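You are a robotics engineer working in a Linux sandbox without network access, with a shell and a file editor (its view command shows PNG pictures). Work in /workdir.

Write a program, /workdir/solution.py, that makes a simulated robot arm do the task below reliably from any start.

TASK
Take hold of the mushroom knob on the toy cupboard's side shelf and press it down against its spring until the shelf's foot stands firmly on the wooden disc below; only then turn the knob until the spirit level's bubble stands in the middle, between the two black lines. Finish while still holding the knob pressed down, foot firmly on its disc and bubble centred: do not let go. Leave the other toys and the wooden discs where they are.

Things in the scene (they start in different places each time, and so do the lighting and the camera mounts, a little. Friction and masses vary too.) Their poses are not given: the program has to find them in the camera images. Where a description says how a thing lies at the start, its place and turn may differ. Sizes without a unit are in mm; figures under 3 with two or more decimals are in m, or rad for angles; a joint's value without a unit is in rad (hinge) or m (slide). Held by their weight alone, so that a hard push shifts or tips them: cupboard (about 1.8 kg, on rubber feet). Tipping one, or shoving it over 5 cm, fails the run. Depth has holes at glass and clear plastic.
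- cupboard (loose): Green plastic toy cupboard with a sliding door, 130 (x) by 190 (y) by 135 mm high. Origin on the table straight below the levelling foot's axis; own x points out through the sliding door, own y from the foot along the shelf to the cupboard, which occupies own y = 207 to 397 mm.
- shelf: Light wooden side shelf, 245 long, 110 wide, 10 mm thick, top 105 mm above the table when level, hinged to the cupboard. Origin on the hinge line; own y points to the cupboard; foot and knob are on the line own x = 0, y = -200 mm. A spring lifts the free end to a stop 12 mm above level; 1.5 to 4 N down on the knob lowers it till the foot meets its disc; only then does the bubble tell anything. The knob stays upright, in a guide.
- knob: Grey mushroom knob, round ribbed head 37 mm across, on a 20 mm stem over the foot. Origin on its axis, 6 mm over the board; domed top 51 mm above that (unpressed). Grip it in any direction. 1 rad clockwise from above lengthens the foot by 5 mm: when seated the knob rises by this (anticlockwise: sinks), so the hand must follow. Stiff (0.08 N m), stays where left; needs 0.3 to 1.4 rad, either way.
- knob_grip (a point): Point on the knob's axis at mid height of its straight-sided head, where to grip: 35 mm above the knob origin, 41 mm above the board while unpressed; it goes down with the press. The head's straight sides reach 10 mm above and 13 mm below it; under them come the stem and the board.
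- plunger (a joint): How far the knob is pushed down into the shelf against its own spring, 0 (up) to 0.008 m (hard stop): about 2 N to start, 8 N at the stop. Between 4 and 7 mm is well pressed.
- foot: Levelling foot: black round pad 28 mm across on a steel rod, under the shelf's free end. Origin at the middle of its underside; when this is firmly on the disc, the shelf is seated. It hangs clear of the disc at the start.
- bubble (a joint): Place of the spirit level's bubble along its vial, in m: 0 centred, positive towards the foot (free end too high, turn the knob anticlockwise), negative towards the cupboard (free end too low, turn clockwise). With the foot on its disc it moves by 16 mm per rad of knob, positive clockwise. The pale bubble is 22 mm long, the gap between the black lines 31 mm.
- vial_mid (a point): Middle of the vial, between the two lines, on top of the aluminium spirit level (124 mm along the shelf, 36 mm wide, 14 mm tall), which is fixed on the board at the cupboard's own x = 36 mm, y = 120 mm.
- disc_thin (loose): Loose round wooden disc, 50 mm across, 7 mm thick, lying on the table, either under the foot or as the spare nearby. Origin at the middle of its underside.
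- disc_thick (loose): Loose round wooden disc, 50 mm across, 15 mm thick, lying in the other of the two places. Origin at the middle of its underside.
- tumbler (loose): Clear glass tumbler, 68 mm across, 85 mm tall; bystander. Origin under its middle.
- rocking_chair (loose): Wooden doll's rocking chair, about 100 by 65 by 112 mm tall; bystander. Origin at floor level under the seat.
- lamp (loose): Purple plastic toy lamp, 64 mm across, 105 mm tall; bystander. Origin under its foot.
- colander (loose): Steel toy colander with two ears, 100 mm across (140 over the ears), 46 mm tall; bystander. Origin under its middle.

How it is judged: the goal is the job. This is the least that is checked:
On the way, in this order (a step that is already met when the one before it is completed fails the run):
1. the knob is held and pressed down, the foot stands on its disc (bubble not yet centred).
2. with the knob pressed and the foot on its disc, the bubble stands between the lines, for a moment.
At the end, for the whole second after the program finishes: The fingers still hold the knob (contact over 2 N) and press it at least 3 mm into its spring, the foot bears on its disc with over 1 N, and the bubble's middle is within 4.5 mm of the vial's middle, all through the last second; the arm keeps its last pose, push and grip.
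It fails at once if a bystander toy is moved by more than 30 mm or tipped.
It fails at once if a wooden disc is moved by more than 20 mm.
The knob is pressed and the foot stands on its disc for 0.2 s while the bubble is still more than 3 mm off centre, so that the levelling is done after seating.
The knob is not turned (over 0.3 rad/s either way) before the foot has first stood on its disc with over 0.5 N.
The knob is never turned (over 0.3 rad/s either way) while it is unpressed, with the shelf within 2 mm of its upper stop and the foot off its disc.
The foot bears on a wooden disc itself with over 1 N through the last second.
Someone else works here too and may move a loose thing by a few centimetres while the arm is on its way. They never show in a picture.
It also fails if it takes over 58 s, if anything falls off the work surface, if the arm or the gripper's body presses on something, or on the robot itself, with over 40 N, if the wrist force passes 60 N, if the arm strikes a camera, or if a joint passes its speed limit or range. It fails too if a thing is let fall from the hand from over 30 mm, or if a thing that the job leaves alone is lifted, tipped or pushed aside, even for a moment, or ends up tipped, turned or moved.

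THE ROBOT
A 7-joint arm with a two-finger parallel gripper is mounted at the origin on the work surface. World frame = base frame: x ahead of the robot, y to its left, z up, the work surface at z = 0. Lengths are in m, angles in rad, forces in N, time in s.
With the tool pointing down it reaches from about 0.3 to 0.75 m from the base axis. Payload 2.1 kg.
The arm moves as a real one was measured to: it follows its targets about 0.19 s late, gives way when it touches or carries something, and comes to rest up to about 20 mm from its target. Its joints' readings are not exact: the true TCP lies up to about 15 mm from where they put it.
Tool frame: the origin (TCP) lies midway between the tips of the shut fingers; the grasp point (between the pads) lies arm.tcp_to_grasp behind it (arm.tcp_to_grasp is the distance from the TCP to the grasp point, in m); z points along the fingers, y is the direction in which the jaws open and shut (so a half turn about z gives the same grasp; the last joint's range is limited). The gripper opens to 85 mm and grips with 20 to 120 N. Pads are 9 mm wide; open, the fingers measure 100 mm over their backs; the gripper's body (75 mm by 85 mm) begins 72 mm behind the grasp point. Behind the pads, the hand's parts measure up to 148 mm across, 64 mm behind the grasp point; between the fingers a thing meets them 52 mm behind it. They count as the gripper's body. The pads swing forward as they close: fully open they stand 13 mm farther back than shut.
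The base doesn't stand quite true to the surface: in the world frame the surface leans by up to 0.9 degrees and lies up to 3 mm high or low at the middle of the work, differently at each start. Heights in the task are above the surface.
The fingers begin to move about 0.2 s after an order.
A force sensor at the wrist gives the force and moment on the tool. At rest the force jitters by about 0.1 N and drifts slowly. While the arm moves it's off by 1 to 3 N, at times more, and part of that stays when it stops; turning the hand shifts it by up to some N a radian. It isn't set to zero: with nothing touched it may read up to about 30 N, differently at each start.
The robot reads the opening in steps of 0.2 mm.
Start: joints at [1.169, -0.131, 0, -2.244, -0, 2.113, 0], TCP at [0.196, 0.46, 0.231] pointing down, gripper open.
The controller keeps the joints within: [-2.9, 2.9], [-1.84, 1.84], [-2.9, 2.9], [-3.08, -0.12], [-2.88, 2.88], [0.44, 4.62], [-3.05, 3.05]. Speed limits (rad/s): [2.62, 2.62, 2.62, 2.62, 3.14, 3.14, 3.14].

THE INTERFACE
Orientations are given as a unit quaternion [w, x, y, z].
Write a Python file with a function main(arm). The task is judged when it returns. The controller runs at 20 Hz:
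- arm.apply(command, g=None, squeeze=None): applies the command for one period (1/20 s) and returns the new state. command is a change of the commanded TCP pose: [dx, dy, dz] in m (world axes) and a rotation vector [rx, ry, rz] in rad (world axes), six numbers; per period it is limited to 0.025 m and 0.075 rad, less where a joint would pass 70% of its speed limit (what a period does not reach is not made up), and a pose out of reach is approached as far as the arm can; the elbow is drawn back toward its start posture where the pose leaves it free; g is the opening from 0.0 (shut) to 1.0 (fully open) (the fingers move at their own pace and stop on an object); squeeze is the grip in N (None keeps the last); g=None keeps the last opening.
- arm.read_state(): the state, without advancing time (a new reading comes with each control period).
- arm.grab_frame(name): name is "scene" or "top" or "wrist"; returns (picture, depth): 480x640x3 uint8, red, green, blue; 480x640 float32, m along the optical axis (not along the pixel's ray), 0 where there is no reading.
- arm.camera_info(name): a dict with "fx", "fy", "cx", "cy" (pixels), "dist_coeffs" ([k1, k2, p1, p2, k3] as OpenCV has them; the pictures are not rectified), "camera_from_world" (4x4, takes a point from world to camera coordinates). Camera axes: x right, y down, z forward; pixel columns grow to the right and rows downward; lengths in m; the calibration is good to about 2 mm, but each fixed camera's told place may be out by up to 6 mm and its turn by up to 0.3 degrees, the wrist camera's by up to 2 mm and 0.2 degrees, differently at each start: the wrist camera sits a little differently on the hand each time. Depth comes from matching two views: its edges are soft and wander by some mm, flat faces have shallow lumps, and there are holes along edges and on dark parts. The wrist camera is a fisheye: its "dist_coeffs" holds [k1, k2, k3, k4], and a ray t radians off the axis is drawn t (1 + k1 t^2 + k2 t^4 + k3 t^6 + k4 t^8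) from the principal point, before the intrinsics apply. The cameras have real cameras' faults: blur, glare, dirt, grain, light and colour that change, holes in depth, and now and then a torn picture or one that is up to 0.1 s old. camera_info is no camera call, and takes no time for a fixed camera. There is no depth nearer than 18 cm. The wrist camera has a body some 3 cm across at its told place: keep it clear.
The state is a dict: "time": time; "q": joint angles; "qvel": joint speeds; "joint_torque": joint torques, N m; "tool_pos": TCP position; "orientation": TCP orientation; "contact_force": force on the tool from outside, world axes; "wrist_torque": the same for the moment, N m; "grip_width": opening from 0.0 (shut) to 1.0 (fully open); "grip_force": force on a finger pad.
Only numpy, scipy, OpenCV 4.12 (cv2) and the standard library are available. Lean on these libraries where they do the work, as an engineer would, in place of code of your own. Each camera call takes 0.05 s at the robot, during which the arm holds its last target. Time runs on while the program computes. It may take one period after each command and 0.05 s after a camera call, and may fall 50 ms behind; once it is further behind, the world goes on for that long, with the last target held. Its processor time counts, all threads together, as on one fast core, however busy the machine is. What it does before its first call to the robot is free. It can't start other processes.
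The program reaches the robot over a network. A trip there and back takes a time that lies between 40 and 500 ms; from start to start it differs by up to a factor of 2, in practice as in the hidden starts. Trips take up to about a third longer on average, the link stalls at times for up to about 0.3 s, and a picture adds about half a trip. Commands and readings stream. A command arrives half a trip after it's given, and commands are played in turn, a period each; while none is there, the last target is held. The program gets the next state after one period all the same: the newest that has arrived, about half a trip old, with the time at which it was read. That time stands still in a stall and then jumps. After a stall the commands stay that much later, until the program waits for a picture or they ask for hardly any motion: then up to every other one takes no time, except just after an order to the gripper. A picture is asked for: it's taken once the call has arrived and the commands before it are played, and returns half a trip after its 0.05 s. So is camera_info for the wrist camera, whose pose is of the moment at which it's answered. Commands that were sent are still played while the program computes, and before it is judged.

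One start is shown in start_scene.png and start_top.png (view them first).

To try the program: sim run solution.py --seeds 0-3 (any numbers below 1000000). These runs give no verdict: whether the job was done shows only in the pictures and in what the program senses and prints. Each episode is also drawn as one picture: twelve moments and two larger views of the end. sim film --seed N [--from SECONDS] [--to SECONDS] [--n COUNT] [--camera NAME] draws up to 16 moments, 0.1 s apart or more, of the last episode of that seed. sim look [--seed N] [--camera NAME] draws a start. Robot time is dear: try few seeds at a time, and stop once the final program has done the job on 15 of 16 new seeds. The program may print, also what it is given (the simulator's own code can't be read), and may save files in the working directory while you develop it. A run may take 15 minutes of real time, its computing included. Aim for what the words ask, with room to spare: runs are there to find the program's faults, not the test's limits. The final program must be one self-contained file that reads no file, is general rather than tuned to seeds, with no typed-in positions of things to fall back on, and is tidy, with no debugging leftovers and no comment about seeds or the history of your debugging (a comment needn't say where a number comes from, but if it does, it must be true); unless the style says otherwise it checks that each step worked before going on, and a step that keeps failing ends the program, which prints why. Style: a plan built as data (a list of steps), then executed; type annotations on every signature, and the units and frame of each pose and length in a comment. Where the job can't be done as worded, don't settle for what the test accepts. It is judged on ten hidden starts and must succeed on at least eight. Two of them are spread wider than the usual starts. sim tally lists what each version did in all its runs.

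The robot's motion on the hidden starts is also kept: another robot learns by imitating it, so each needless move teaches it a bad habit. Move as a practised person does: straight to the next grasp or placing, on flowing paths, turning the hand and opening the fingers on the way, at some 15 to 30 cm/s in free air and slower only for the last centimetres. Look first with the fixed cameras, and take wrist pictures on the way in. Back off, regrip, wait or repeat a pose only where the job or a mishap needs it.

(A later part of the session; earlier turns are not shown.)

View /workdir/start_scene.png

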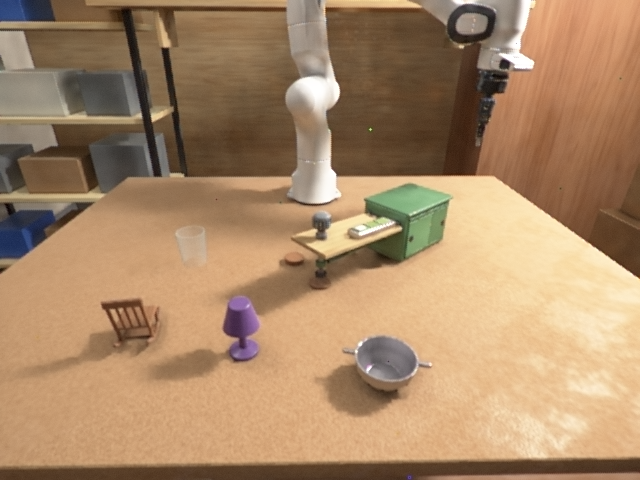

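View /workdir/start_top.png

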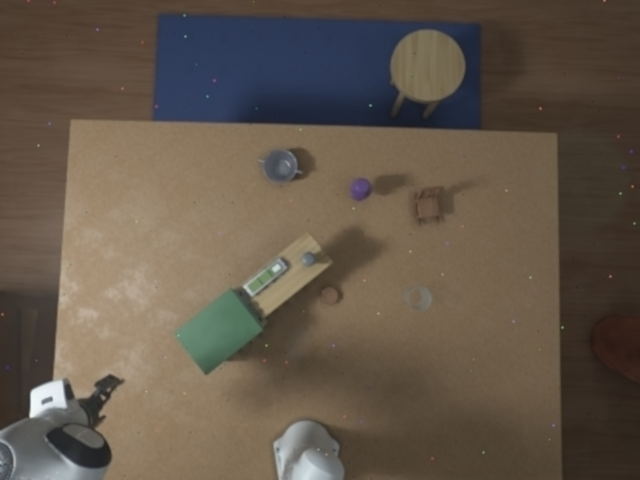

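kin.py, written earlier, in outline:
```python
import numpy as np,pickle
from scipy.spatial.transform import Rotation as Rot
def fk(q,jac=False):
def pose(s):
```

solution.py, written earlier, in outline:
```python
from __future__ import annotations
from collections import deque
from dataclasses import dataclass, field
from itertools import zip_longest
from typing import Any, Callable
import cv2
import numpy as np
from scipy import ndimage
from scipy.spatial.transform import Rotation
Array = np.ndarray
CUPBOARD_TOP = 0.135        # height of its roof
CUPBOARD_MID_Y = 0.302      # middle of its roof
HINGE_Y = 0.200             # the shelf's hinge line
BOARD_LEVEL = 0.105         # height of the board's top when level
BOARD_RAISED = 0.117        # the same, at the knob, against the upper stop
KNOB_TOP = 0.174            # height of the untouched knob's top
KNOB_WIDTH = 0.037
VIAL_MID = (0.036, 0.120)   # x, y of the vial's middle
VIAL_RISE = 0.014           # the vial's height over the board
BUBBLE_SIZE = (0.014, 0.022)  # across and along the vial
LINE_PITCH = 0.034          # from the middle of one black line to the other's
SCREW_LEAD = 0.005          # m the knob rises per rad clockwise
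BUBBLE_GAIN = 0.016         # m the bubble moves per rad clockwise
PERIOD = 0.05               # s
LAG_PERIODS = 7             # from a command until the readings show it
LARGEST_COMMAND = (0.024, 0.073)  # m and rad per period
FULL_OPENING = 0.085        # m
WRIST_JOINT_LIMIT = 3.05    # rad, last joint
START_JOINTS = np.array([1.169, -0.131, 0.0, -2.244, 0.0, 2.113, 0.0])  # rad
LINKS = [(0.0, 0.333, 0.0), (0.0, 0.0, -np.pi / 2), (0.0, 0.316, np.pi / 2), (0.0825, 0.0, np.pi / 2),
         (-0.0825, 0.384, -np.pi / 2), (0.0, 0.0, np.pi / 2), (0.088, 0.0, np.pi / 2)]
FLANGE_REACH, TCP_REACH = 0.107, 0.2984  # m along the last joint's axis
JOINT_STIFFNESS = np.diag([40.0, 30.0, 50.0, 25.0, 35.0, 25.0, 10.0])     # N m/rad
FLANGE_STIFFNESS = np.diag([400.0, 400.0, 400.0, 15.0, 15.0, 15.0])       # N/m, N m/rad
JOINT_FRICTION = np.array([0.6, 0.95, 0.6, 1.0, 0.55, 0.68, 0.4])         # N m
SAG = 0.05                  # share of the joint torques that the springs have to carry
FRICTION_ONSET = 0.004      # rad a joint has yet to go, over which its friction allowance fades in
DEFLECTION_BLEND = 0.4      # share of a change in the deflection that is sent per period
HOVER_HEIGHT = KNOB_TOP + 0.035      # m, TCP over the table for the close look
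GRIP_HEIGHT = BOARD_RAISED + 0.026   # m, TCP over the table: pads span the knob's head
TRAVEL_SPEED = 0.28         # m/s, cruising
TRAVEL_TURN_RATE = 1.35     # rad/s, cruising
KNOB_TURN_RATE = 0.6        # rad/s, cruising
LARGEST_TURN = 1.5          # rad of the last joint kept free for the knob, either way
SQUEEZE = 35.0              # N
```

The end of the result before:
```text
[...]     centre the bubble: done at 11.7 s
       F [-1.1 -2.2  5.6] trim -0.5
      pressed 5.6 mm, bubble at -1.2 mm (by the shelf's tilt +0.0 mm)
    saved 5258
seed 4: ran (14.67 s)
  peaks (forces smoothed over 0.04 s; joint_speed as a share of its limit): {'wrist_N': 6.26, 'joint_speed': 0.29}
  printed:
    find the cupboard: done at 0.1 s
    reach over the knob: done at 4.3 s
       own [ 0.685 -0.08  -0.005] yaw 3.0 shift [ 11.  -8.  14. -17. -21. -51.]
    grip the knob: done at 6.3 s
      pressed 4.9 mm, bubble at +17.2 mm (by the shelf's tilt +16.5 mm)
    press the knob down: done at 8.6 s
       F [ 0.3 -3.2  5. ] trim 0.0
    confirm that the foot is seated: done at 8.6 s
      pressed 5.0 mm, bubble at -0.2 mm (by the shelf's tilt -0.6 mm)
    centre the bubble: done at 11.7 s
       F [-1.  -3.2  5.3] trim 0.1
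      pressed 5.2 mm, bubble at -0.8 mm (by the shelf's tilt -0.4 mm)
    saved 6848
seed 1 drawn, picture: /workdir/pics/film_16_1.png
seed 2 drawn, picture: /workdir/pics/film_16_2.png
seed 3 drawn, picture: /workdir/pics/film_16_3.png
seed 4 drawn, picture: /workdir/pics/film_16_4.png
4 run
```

```bash
cd /workdir; cat > dump2.py <<'E'
import pickle,sys,numpy as np
import solution as S
from kin import pose
np.set_printoptions(precision=1,suppress=True,linewidth=200,floatmode='fixed')
L,F,I,own,tc=pickle.load(open(f'data/r{sys.argv[1]}.pkl','rb'));O=own[min(2,len(own)-1)];Oi=np.linalg.inv(O);R=O[:3,:3]
c=[s for s in L if s['tag']=='close'];t0=np.mean([s['wrist_torque'] for s in c if s['grip_force']<1][-4:],0)
for s in L[::int(sys.argv[2])]:
    if s['time']<float(sys.argv[3]) or s['tag']=='end':continue
    T=Oi@pose(s);f=(s['contact_force']-s['fz'])@R;m=(s['wrist_torque']-t0)@R+np.cross([0,0,.19],f)
    print(f"{s['time']:5.2f} {s['tag']:6}",S.transform(Oi,s['cmd'])*1e3,T[:3,3]*1e3,f,m*100,f"yaw {np.arctan2(T[1,0],T[0,0]):.3f}",np.degrees(T[:2,2]),f"{s['grip_width']*85:.1f} p {s['p']*1e3:.1f}")
E
python3 dump2.py 5757 3 3.2; cat > strips.py <<'E'
import pickle,sys,numpy as np,cv2
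import solution as S
from kin import pose
rows=[]
for k in sys.argv[1:]:
    L,F,I,own,tc=pickle.load(open(f'data/r{k}.pkl','rb'));lens=S.Lens(I['wrist'],True,2)
    W=[f for f in F if f[0]=='wrist'];r=[]
    for w in (W[0],W[2],W[-1]):
        v=S.View(*w[2],lens,pose(w[3])@tc);O=S.settle_on_table(v,own[2],.35);b=S.board_height(v,O)
        x,y=np.meshgrid(np.arange(-80,80)*1e-3,np.arange(220,-60,-1)*1e-3);z=.105+(b-.105)*(1-y/.2)
        px=lens.project(S.transform(np.linalg.inv(v.world_from_camera)@O,np.dstack([x,y,z])));s=cv2.remap(v.picture,px,None,1)[...,::-1].copy()
        s[::4,[25,80,135]]=(0,0,255);s[220,::4]=(0,0,255);r.append(s)
    r.append(cv2.resize(W[-1][2][0][:400,40:600,::-1],(392,280)));rows.append(np.hstack(r))
if len(rows)%2: rows.append(rows[0]*0)
cv2.imwrite('a.png',np.vstack([np.hstack(rows[i:i+2]) for i in range(0,len(rows),2)]))
E
python3 strips.py 5757 4963 5258 6848
```

View /workdir/a.png

```text
 3.31 reach  [ -7.1  17.4 203.4] [-32.0  50.4 201.3] [-0.6  1.0 -0.3] [-25.0 -13.0  -3.3] yaw -1.632 [-0.6  1.0] 84.9 p 0.0
 3.46 reach  [ -5.1  13.4 203.3] [-19.9  26.8 198.9] [-0.4  0.1  0.3] [-10.2 -10.6   0.8] yaw -1.738 [-0.9  0.9] 84.9 p 0.0
 3.62 reach  [ -5.0  13.5 203.5] [-11.8  12.5 196.5] [-0.1  0.2 -0.7] [-11.8  -6.7   1.6] yaw -1.800 [-1.1  0.8] 84.9 p 0.0
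 3.76 reach  [ -6.4  16.4 204.5] [ -8.3   8.4 195.5] [-0.2  0.8 -0.7] [-20.2  -9.7   1.2] yaw -1.821 [-1.2  0.8] 84.9 p 0.0
 4.12 close  [ -8.6  15.6 202.1] [ -5.6  12.7 195.4] [-0.2  0.7  0.5] [-13.7  -7.0   0.4] yaw -1.827 [-1.1  1.1] 84.9 p 0.0
 4.26 close  [ -2.9   6.6 188.3] [ -5.5  13.0 195.3] [-0.3  0.4  0.4] [-9.5 -9.1  0.5] yaw -1.827 [-1.1  1.1] 84.9 p 0.0
 4.42 close  [  1.1  -1.1 171.8] [ -5.7  11.8 194.1] [-0.1  0.4  1.0] [-9.4 -4.6 -0.1] yaw -1.830 [-1.0  1.2] 84.9 p 0.0
 4.57 close  [  2.1  -2.4 156.3] [ -3.4   6.7 187.2] [0.1 0.5 1.3] [-10.8   0.8   1.6] yaw -1.834 [-0.1  0.9] 84.9 p 0.0
 4.72 close  [  2.6  -0.7 146.1] [ -1.4   0.6 171.7] [-0.1  0.0  0.8] [-4.5 -2.2 -0.6] yaw -1.835 [0.3 0.5] 84.9 p 0.0
 4.87 close  [  2.6   0.1 144.6] [ -0.5  -1.3 153.7] [-0.1  0.4  0.1] [-8.8 -0.2  0.5] yaw -1.833 [0.2 0.3] 84.9 p 0.0
 5.03 close  [  2.0  -0.7 146.1] [  0.3   0.4 141.1] [-0.3  0.4 -0.1] [-6.9 -6.0  2.1] yaw -1.830 [-0.0  0.3] 84.9 p 0.0
 5.17 close  [ -3.2   0.4 150.9] [  0.7   1.7 138.7] [-0.2  0.8  1.0] [-13.4  -4.6  -0.2] yaw -1.825 [-0.1  0.2] 84.9 p 0.0
 5.33 close  [ -4.8   1.0 152.2] [  0.5   0.7 138.7] [-0.3  0.5  0.5] [-12.6  -6.8   2.0] yaw -1.822 [-0.2 -0.0] 79.1 p 0.0
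 5.46 close  [ -0.8   0.4 150.3] [  0.4  -0.4 139.8] [-0.0 -0.4 -0.3] [ 6.6 -0.6 -0.3] yaw -1.824 [-0.1 -0.1] 59.2 p 0.0
 5.62 close  [  0.1   0.3 149.8] [  0.9  -0.4 141.2] [-1.4  0.1  1.5] [10.5 21.0  1.4] yaw -1.825 [ 0.0 -0.1] 35.5 p 0.0
 5.77 close  [  0.3   0.3 149.7] [  1.0  -0.4 141.4] [-1.6 -0.3  1.5] [ 2.9 10.5  2.5] yaw -1.826 [0.1 0.1] 34.2 p 0.0
 6.12 press  [  2.9   0.1 144.1] [  0.9  -0.4 141.4] [-1.3 -0.4  1.5] [ 2.3 14.8  1.7] yaw -1.825 [0.1 0.2] 34.2 p 0.0
 6.28 press  [  2.8   1.4 141.1] [  0.9  -0.4 141.3] [-1.3 -0.5  1.8] [0.3 8.8 1.5] yaw -1.825 [0.1 0.3] 34.2 p 0.0
 6.42 press  [  2.1   3.8 137.6] [  0.9  -0.4 141.1] [-1.0 -0.7  1.8] [-8.9 10.6  2.6] yaw -1.826 [0.2 0.4] 34.2 p 0.0
 6.58 press  [  1.3   6.5 133.6] [  0.7  -0.2 140.8] [-0.7 -1.7  1.9] [-23.9  -1.4   3.4] yaw -1.826 [0.2 0.5] 34.2 p 0.0
 6.72 press  [  0.5   9.1 129.5] [  0.7  -0.1 139.5] [-0.3 -3.1  2.3] [-27.4   0.9   3.6] yaw -1.826 [0.2 0.6] 34.2 p 0.0
 6.88 press  [  0.0  10.4 126.6] [  0.6   0.1 136.6] [ 0.2 -3.6  2.3] [-43.8   1.6   3.0] yaw -1.826 [0.2 0.6] 34.2 p 0.0
 7.03 press  [ -0.2  10.4 124.6] [  0.6   0.3 133.1] [ 0.1 -4.3  2.6] [-46.0  -4.2   4.2] yaw -1.825 [0.1 0.7] 34.2 p 0.0
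 7.17 press  [ -0.2   9.8 123.1] [  0.6   0.3 130.4] [-0.1 -4.1  2.5] [-49.6  -6.7   0.5] yaw -1.824 [0.1 0.7] 34.2 p 0.0
 7.33 press  [ -0.3   9.0 121.6] [  0.6   0.3 128.7] [-0.1 -4.2  2.9] [-43.0  -7.7   1.5] yaw -1.823 [0.0 0.7] 34.2 p 0.0
 7.47 press  [ -0.3   8.2 120.2] [  0.6   0.3 127.6] [-0.1 -3.8  3.1] [-42.6  -7.2  -1.6] yaw -1.822 [0.1 0.7] 34.2 p 0.0
 7.62 press  [ -0.3   7.6 118.9] [  0.6   0.3 126.4] [ 0.1 -3.3  2.9] [-40.4  -4.1  -3.6] yaw -1.822 [0.1 0.7] 34.2 p 0.0
 7.78 press  [ -0.3   7.2 117.6] [  0.7   0.2 125.3] [ 0.3 -3.4  3.4] [-36.3  -0.5  -4.6] yaw -1.821 [0.1 0.7] 34.2 p 0.0
 7.93 press  [ -0.3   6.8 116.5] [  0.6  -0.1 124.0] [ 0.2 -3.5  3.3] [-31.2  -0.6  -4.5] yaw -1.820 [0.1 0.7] 34.2 p 0.0
 8.07 press  [ -0.3   6.6 115.3] [  0.6  -0.4 122.8] [ 0.2 -3.2  3.4] [-32.3  -1.9  -4.7] yaw -1.820 [0.1 0.7] 34.2 p 0.0
 8.23 press  [ -0.4   6.4 114.4] [  0.7  -0.5 121.9] [ 0.2 -2.9  3.7] [-31.4   2.8  -4.7] yaw -1.819 [0.1 0.7] 34.2 p 0.0
 8.38 press  [ -0.4   6.3 113.5] [  0.6  -0.5 121.5] [-0.1 -3.0  4.3] [-26.0  -0.3  -7.7] yaw -1.819 [0.1 0.7] 34.2 p 0.0
 8.53 press  [ -0.4   6.3 112.9] [  0.6  -0.5 121.2] [-0.1 -2.9  4.3] [-25.3   1.6  -5.5] yaw -1.818 [0.1 0.7] 34.2 p 0.0
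 8.68 press  [ -0.4   6.3 112.4] [  0.6  -0.5 120.8] [-0.2 -2.9  4.7] [-24.4   2.0  -5.6] yaw -1.818 [0.1 0.7] 34.2 p 0.0
 8.83 press  [ -0.4   6.3 112.0] [  0.6  -0.5 120.5] [-0.3 -2.9  5.0] [-25.8   1.8  -5.8] yaw -1.817 [0.2 0.7] 34.2 p 0.0
 8.97 press  [ -1.8   6.4 115.4] [  0.6  -0.5 120.4] [-0.4 -2.8  4.9] [-26.4  -0.2  -7.6] yaw -1.816 [0.2 0.7] 34.2 p 0.0
 9.33 centre [ -6.0   9.2 117.9] [  0.6  -0.5 120.3] [-0.0 -2.8  5.0] [-22.7   1.3  -7.7] yaw -1.814 [0.1 0.6] 34.2 p 4.7
 9.48 centre [ -7.7  10.5 118.9] [  0.6  -0.4 120.3] [-0.1 -2.9  5.1] [-24.5   1.3  -1.2] yaw -1.816 [0.1 0.6] 34.2 p 4.7
 9.63 centre [ -8.2  10.9 119.3] [  0.7  -0.2 120.3] [-0.5 -3.1  5.0] [-30.1   5.5  10.1] yaw -1.830 [0.1 0.6] 34.2 p 4.7
 9.78 centre [ -8.2  11.0 119.7] [  0.7  -0.2 120.3] [-0.6 -3.4  5.4] [-22.1   4.3  13.4] yaw -1.873 [0.1 0.6] 34.2 p 4.9
 9.93 centre [ -7.9  10.7 120.3] [  0.7  -0.2 120.3] [-0.5 -3.1  5.2] [-28.8   0.4  13.2] yaw -1.942 [0.1 0.6] 34.2 p 5.2
10.08 centre [ -7.4  10.5 121.0] [  0.8  -0.2 120.5] [ 0.0 -3.1  5.6] [-27.7  19.8  16.0] yaw -2.032 [0.1 0.6] 34.2 p 5.5
10.24 centre [ -6.9  10.3 121.6] [  0.9  -0.2 120.9] [-0.7 -3.0  5.9] [-31.9  10.9  15.4] yaw -2.122 [0.2 0.5] 34.2 p 5.6
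10.39 centre [ -6.5  10.1 122.1] [  0.9  -0.3 121.3] [-0.6 -2.9  5.5] [-31.9  10.9  17.3] yaw -2.208 [0.2 0.5] 34.2 p 5.6
10.53 centre [ -5.9   9.8 122.0] [  0.8  -0.4 121.8] [-0.5 -2.8  5.1] [-31.8   9.8  18.4] yaw -2.289 [0.2 0.5] 34.2 p 5.5
10.68 centre [ -4.9   9.1 121.4] [  0.9  -0.3 122.2] [-0.9 -3.0  5.6] [-30.4   9.1  20.4] yaw -2.358 [0.2 0.4] 34.2 p 5.5
10.83 centre [ -3.0   7.4 119.6] [  0.9  -0.3 122.2] [-0.6 -2.7  5.5] [-38.4  15.7  18.4] yaw -2.390 [0.2 0.4] 34.2 p 5.5
11.20 centre [ -3.8   8.4 120.4] [  0.9  -0.3 122.2] [-0.3 -2.8  5.6] [-36.7  20.1  19.9] yaw -2.395 [0.2 0.4] 34.2 p 5.5
11.35 centre [ -5.1   9.9 122.0] [  0.9  -0.3 122.2] [-0.3 -2.8  5.4] [-37.4  19.1  20.3] yaw -2.395 [0.2 0.4] 34.2 p 5.5
11.49 centre [ -5.5  10.4 122.8] [  0.9  -0.3 122.2] [-0.4 -2.9  5.5] [-34.0  18.0  20.7] yaw -2.406 [0.2 0.4] 34.2 p 5.6
11.65 centre [ -5.5  10.5 123.3] [  0.9  -0.3 122.3] [-0.7 -3.1  5.6] [-32.2  14.2  21.8] yaw -2.455 [0.2 0.4] 34.2 p 5.7
11.81 centre [ -5.2  10.3 123.2] [  0.9  -0.3 122.8] [-0.6 -2.8  5.4] [-42.8  11.4  20.3] yaw -2.516 [0.2 0.4] 34.2 p 5.6
11.95 centre [ -3.3   8.7 121.3] [  0.9  -0.3 123.2] [-0.3 -3.0  5.6] [-39.8  15.6  20.1] yaw -2.557 [0.2 0.4] 34.2 p 5.4
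12.10 centre [ -2.7   8.0 120.6] [  0.9  -0.3 123.3] [-0.4 -3.0  5.3] [-43.8  14.3  20.1] yaw -2.568 [0.2 0.4] 34.2 p 5.4
```

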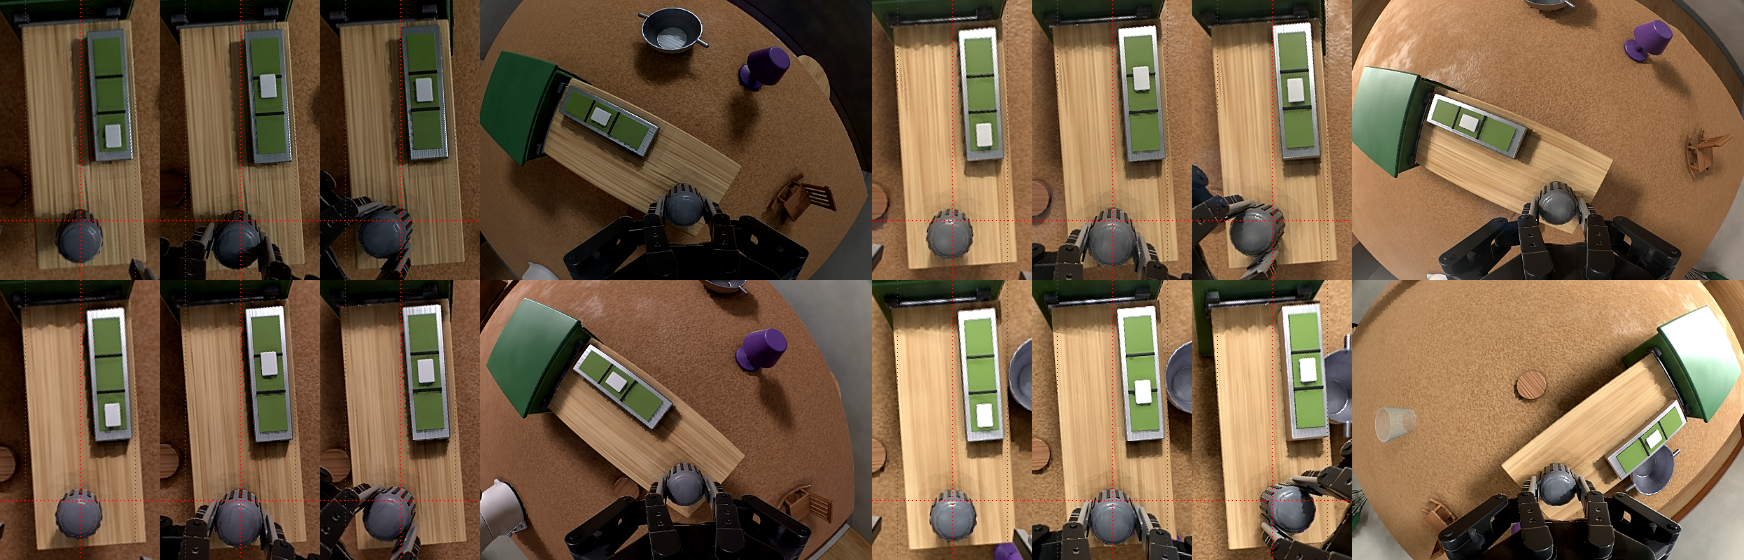

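```bash
cd /workdir; for k in 4963 5258 6848; do python3 dump2.py $k 7 4.6; echo; done; sed -i "s/^DS=.*/DS=[prep('e8',11.2),prep('e9',11.4),prep('r5757',5.45),prep('r4963',5.15),prep('r5258',5.8),prep('r6848',5.7)]/" fit2.py; OMP_NUM_THREADS=1 OPENBLAS_NUM_THREADS=1 python3 fit2.py; cat > t4.py <<'E'
import pickle,sys,numpy as np,cv2
import solution as S
from kin import pose
ims=[]
for k in (5757,4963,5258,6848):
    L,F,I,own,tc=pickle.load(open(f'data/r{k}.pkl','rb'));lens=S.Lens(I['wrist'],True,2)
    w=[f for f in F if f[0]=='wrist'][0];v=S.View(*w[2],lens,pose(w[3])@tc)
    P=v.cloud(np.linalg.inv(own[1]));r=np.hypot(P[...,0],P[...,1])
    over=P[...,2]-(.105+.012*(1-r/.2))
    m=S.largest_patch((np.abs(over-.014)<.005)&(r>.05)&(r<.195),100,'l');c=S.outline_centre(P[m])
    print(c,np.arctan2(c[1],c[0])-np.arctan2(.12,.036),m.sum(),np.median(over[m]))
    im=np.zeros((600,400,3),'u1')
    for p,o in zip(P[np.abs(over)<.03],over[np.abs(over)<.03]): cv2.circle(im,(int(200+p[0]*2000),int(480-p[1]*2000)),1,(255,int(np.clip(128+o*6000,0,255)),int(255*(abs(o-.014)<.005))),-1)
    ims.append(im)
cv2.imwrite('a.png',np.hstack(ims))
E
python3 t4.py
```

View /workdir/a.png

```text
 4.68 close  [  3.7   1.3 143.3] [ -0.2  -1.5 149.7] [-0.6  0.1  0.1] [ 0.1 -9.7  1.1] yaw -1.768 [-0.0 -0.3] 84.9 p 0.0
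 5.03 close  [ -3.5   2.7 150.8] [  0.0  -0.4 137.8] [-0.2  0.3 -0.0] [-3.0 -2.6 -1.2] yaw -1.765 [-0.4 -0.2] 84.9 p 0.0
 5.38 close  [  0.9   0.3 148.9] [  0.6  -1.2 140.8] [-0.5 -0.2  0.7] [-12.2 -25.0   3.1] yaw -1.767 [-0.1 -0.2] 34.6 p 0.0
 5.93 press  [  3.4   0.6 141.1] [  0.9  -1.0 141.3] [-1.5  0.2  2.3] [4.0 8.3 4.9] yaw -1.766 [-0.1 -0.2] 34.2 p 0.0
 6.28 press  [  1.3   6.4 133.2] [  0.5  -0.8 140.6] [-0.4 -1.5  2.1] [-14.1  -4.8   3.6] yaw -1.766 [-0.1 -0.2] 34.2 p 0.0
 6.62 press  [ -0.5  10.6 125.9] [  0.5  -0.4 135.1] [-0.2 -3.5  2.8] [-33.1 -14.6   2.7] yaw -1.765 [-0.3 -0.3] 34.2 p 0.0
 6.97 press  [ -0.7  10.3 122.5] [  0.4  -0.2 129.4] [-0.1 -3.8  3.1] [-38.8 -17.6   1.8] yaw -1.764 [-0.4 -0.3] 34.2 p 0.0
 7.33 press  [ -0.7   9.5 119.7] [  0.4  -0.2 126.7] [-0.2 -3.2  3.3] [-39.6 -17.1   1.2] yaw -1.764 [-0.4 -0.3] 34.2 p 0.0
 7.67 press  [ -0.7   9.1 117.2] [  0.4  -0.2 124.4] [-0.0 -3.3  3.5] [-30.3 -14.9   0.5] yaw -1.764 [-0.4 -0.3] 34.2 p 0.0
 8.03 press  [ -0.7   8.8 114.9] [  0.4  -0.2 122.2] [-0.2 -3.0  4.3] [-31.0  -8.6   1.2] yaw -1.764 [-0.4 -0.3] 34.2 p 0.0
 8.38 press  [ -0.7   8.7 113.9] [  0.4  -0.2 121.4] [-0.5 -3.0  4.9] [-29.1  -9.2   1.5] yaw -1.764 [-0.4 -0.3] 34.2 p 0.0
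 8.93 check  [ -0.3   8.1 114.9] [  0.4  -0.2 121.2] [-0.1 -3.0  4.9] [-29.8  -1.5   1.8] yaw -1.764 [-0.4 -0.3] 34.2 p 4.1
 9.28 check  [  0.4   7.9 113.0] [  0.4  -0.2 121.2] [-0.1 -3.1  4.9] [-27.8   0.3   2.5] yaw -1.764 [-0.4 -0.3] 34.2 p 4.1
 9.62 check  [ -1.3   8.2 115.2] [  0.4  -0.2 120.4] [-0.7 -3.0  5.5] [-27.7  -3.9   1.9] yaw -1.764 [-0.4 -0.3] 34.2 p 4.8
10.29 centre [ -3.1  10.5 120.5] [  0.4  -0.2 120.4] [-0.7 -3.0  5.5] [-29.0  -6.4   4.5] yaw -1.764 [-0.4 -0.3] 34.2 p 4.8
10.63 centre [ -3.3  11.0 121.6] [  0.4  -0.2 120.4] [-1.1 -3.0  5.1] [-31.1   1.4  11.5] yaw -1.788 [-0.4 -0.2] 34.2 p 4.9
10.99 centre [ -3.3  10.9 122.7] [  0.0  -0.0 120.5] [-1.1 -3.2  6.2] [-34.4  16.2  13.0] yaw -1.949 [-0.5 -0.2] 34.2 p 5.6
11.33 centre [ -3.3  10.9 124.1] [ -0.4   0.1 121.6] [-2.0 -3.0  5.7] [-42.9   5.7  10.9] yaw -2.151 [-0.6 -0.2] 34.2 p 5.5
11.69 centre [ -3.6  11.0 125.2] [ -0.9   0.4 122.7] [-1.6 -2.8  5.9] [-48.3  20.4  10.7] yaw -2.368 [-0.7 -0.2] 34.2 p 5.5
12.04 centre [ -4.4  10.9 125.1] [ -1.2   0.8 123.7] [-1.3 -2.6  5.9] [-56.4  28.8   9.3] yaw -2.565 [-0.7 -0.1] 34.2 p 5.5
12.39 centre [ -2.8   9.9 121.7] [ -1.3   1.0 124.0] [-1.5 -2.5  6.3] [-56.2  36.3   8.0] yaw -2.644 [-0.8 -0.1] 34.2 p 5.5

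 4.85 close  [  4.2   0.6 152.8] [ -0.5  -0.6 193.2] [-0.5  0.8 -0.0] [-14.5  -6.7   0.8] yaw -1.811 [-0.2  0.3] 84.9 p 0.0
 5.20 close  [  3.1  -0.5 144.0] [  0.4   0.3 150.4] [-0.6  0.3 -0.6] [-3.4 -9.7 -0.3] yaw -1.813 [-0.1 -0.2] 84.9 p 0.0
 5.55 close  [ -2.1   4.0 151.4] [ -0.6  -1.2 138.0] [-0.1 -0.0  0.2] [-1.3 -2.7  0.5] yaw -1.817 [-0.4 -0.1] 84.9 p 0.0
 5.90 close  [  0.6   0.2 149.5] [  1.0  -0.7 140.7] [-0.3  0.4  0.0] [-8.0 -5.9  0.1] yaw -1.816 [ 0.0 -0.1] 43.0 p 0.0
 6.52 press  [  3.4  -0.3 143.4] [  1.0  -0.5 141.2] [-1.3  0.5  1.9] [-3.9  8.4  5.5] yaw -1.817 [0.1 0.1] 34.2 p 0.0
 6.87 press  [  2.2   5.8 135.4] [  1.1  -0.3 141.0] [-1.9  0.1  2.0] [-14.9  24.2   6.8] yaw -1.817 [0.2 0.2] 34.2 p 0.0
 7.22 press  [  0.3  12.8 126.2] [  0.7   0.2 138.3] [-0.0 -3.1  2.3] [-46.5   4.6   6.7] yaw -1.817 [0.1 0.3] 34.2 p 0.0
 7.57 press  [ -0.0  13.0 121.7] [  0.7   0.5 131.1] [-0.1 -4.6  2.4] [-58.0  -6.5   7.1] yaw -1.817 [-0.0  0.4] 34.2 p 0.0
 7.92 press  [ -0.1  10.7 118.8] [  0.7   0.5 127.6] [-0.4 -4.5  3.2] [-55.6  -9.9   6.5] yaw -1.817 [-0.0  0.4] 34.2 p 0.0
 8.28 press  [ -0.1   8.8 116.2] [  0.7   0.5 124.8] [-0.6 -3.5  3.2] [-54.5  -9.6   5.7] yaw -1.818 [0.0 0.4] 34.2 p 0.0
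 8.62 press  [ -0.1   7.9 113.9] [  0.8   0.4 122.8] [-0.6 -2.8  3.9] [-44.9   1.6   8.0] yaw -1.818 [0.1 0.5] 34.2 p 0.0
 8.96 press  [ -0.1   7.9 112.5] [  0.8   0.3 121.9] [-0.7 -2.7  4.8] [-42.7   7.1   8.2] yaw -1.819 [0.1 0.5] 34.2 p 0.0
 9.67 centre [ -4.1  11.7 118.9] [  0.7   0.4 121.2] [-0.6 -2.7  5.5] [-41.4   0.6   2.9] yaw -1.815 [0.1 0.4] 34.2 p 5.0
10.02 centre [ -5.5  14.0 120.9] [  0.8   0.4 121.2] [-0.7 -2.5  5.3] [-46.0   5.6  10.0] yaw -1.822 [0.1 0.5] 34.2 p 5.0
10.37 centre [ -5.2  14.1 122.1] [  0.9   0.4 121.4] [-1.9 -2.3  5.5] [-49.0  -2.8  11.3] yaw -1.965 [0.1 0.4] 34.2 p 5.5
10.72 centre [ -5.0  13.9 123.2] [  0.9   0.5 122.5] [-1.3 -3.6  5.3] [-49.5  17.9   9.4] yaw -2.170 [0.2 0.4] 34.2 p 5.5
11.07 centre [ -4.3  11.6 122.6] [  0.9   0.4 123.5] [-1.7 -3.4  5.5] [-58.1  16.0   8.6] yaw -2.353 [0.2 0.4] 34.2 p 5.4

 4.88 close  [  1.8   0.3 162.0] [ -4.2   1.6 188.7] [0.3 1.0 1.3] [-20.4   4.2   0.7] yaw -1.662 [-0.8  0.1] 84.9 p 0.0
 5.23 close  [  2.0   1.5 145.7] [ -0.5   0.7 152.8] [ 0.1  0.1 -0.8] [-4.3  3.7  2.1] yaw -1.662 [0.1 0.4] 84.9 p 0.0
 5.58 close  [ -1.0  -0.9 151.9] [ -0.6   0.1 139.9] [0.0 0.8 0.4] [-17.0   1.9  -0.2] yaw -1.670 [-0.1 -0.1] 84.9 p 0.0
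 5.93 close  [ -0.5   0.4 150.7] [  0.2   0.7 140.3] [-0.2  0.0 -0.0] [ 0.4 -2.7  0.1] yaw -1.668 [-0.1 -0.1] 43.0 p 0.0
 6.49 press  [  1.3   1.5 144.6] [  0.2   0.7 140.8] [-1.3  0.1  1.0] [ 3.9 14.6 -4.9] yaw -1.663 [-0.1  0.2] 34.4 p 0.0
 6.83 press  [  0.5   6.4 136.7] [  0.0   0.8 140.2] [-0.5 -1.0  1.7] [-11.6   2.4  -8.1] yaw -1.661 [-0.1  0.4] 34.4 p 0.0
 7.18 press  [ -1.0  12.3 127.7] [ -0.3   1.2 137.4] [ 0.7 -3.0  2.2] [-34.9  -3.6  -5.5] yaw -1.657 [-0.0  0.5] 34.4 p 0.0
 7.53 press  [ -1.3  12.7 123.4] [ -0.3   1.5 130.9] [ 0.1 -3.8  3.7] [-47.1 -11.0  -4.0] yaw -1.653 [-0.1  0.5] 34.4 p 0.0
 7.88 press  [ -1.3  11.6 121.6] [ -0.3   1.5 130.1] [ 0.5 -3.5  4.4] [-43.2   3.6  -5.5] yaw -1.650 [-0.1  0.5] 34.4 p 0.0
 8.23 press  [ -1.3  11.1 120.6] [ -0.3   1.4 129.5] [ 0.2 -3.0  4.8] [-43.8  -0.7  -4.7] yaw -1.649 [-0.1  0.5] 34.4 p 0.0
 8.78 centre [ -0.9   9.3 121.6] [ -0.4   1.4 129.2] [ 0.5 -3.0  5.1] [-40.4  -7.4  -4.2] yaw -1.650 [-0.1  0.4] 34.4 p 4.9
 9.13 centre [ -1.3   9.1 119.8] [ -0.3   1.4 129.1] [ 0.3 -2.8  5.4] [-29.7  -2.4  -4.1] yaw -1.644 [-0.1  0.2] 34.4 p 5.0
 9.47 centre [ -1.6   9.4 118.3] [ -0.4   1.4 128.7] [ 0.3 -2.7  5.7] [-29.3  -1.1  -6.1] yaw -1.553 [-0.1  0.1] 34.4 p 4.9
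 9.84 centre [ -1.4   9.7 117.0] [ -0.6   1.4 127.5] [-0.2 -2.9  5.6] [-24.5  -5.4  -8.6] yaw -1.346 [-0.1  0.2] 34.4 p 5.1
10.18 centre [ -1.1   9.5 115.9] [ -0.7   1.3 126.4] [-0.6 -2.5  5.7] [-28.4  -7.6 -11.1] yaw -1.140 [-0.2  0.2] 34.4 p 5.2
10.53 centre [ -0.5   9.8 115.0] [ -0.9   1.2 125.3] [-1.0 -3.0  5.3] [-18.2 -10.4 -13.7] yaw -0.929 [-0.2  0.1] 34.4 p 5.2
10.88 centre [ -0.2   9.5 114.9] [ -1.0   1.1 124.3] [-1.0 -2.9  5.5] [-22.2  -7.7 -19.1] yaw -0.729 [-0.3  0.1] 34.4 p 5.2
11.23 centre [ -1.1   9.8 115.9] [ -1.1   1.1 123.9] [-1.1 -3.2  5.5] [-20.7  -6.3 -20.4] yaw -0.606 [-0.3  0.1] 34.4 p 5.0

[1.03  1.042 0.991 1.315 0.791 0.841 0.945 0.963 1.048 1.024 0.63  0.652 0.526 0.508 0.163 0.164 0.162 0.144 0.203 0.163] [0.824 0.467 0.796 0.283 0.462 0.368]
[0.02826513 0.12271454] 0.06507275773067356 1003 0.015743032740210813
[0.02792813 0.12348961] 0.06904064179915559 925 0.015768374665807813
[0.0279151  0.12341124] 0.0690044944075312 921 0.01591248147919541
[0.0268905 0.1221421] 0.07475629370465176 1005 0.015261057910192444
```

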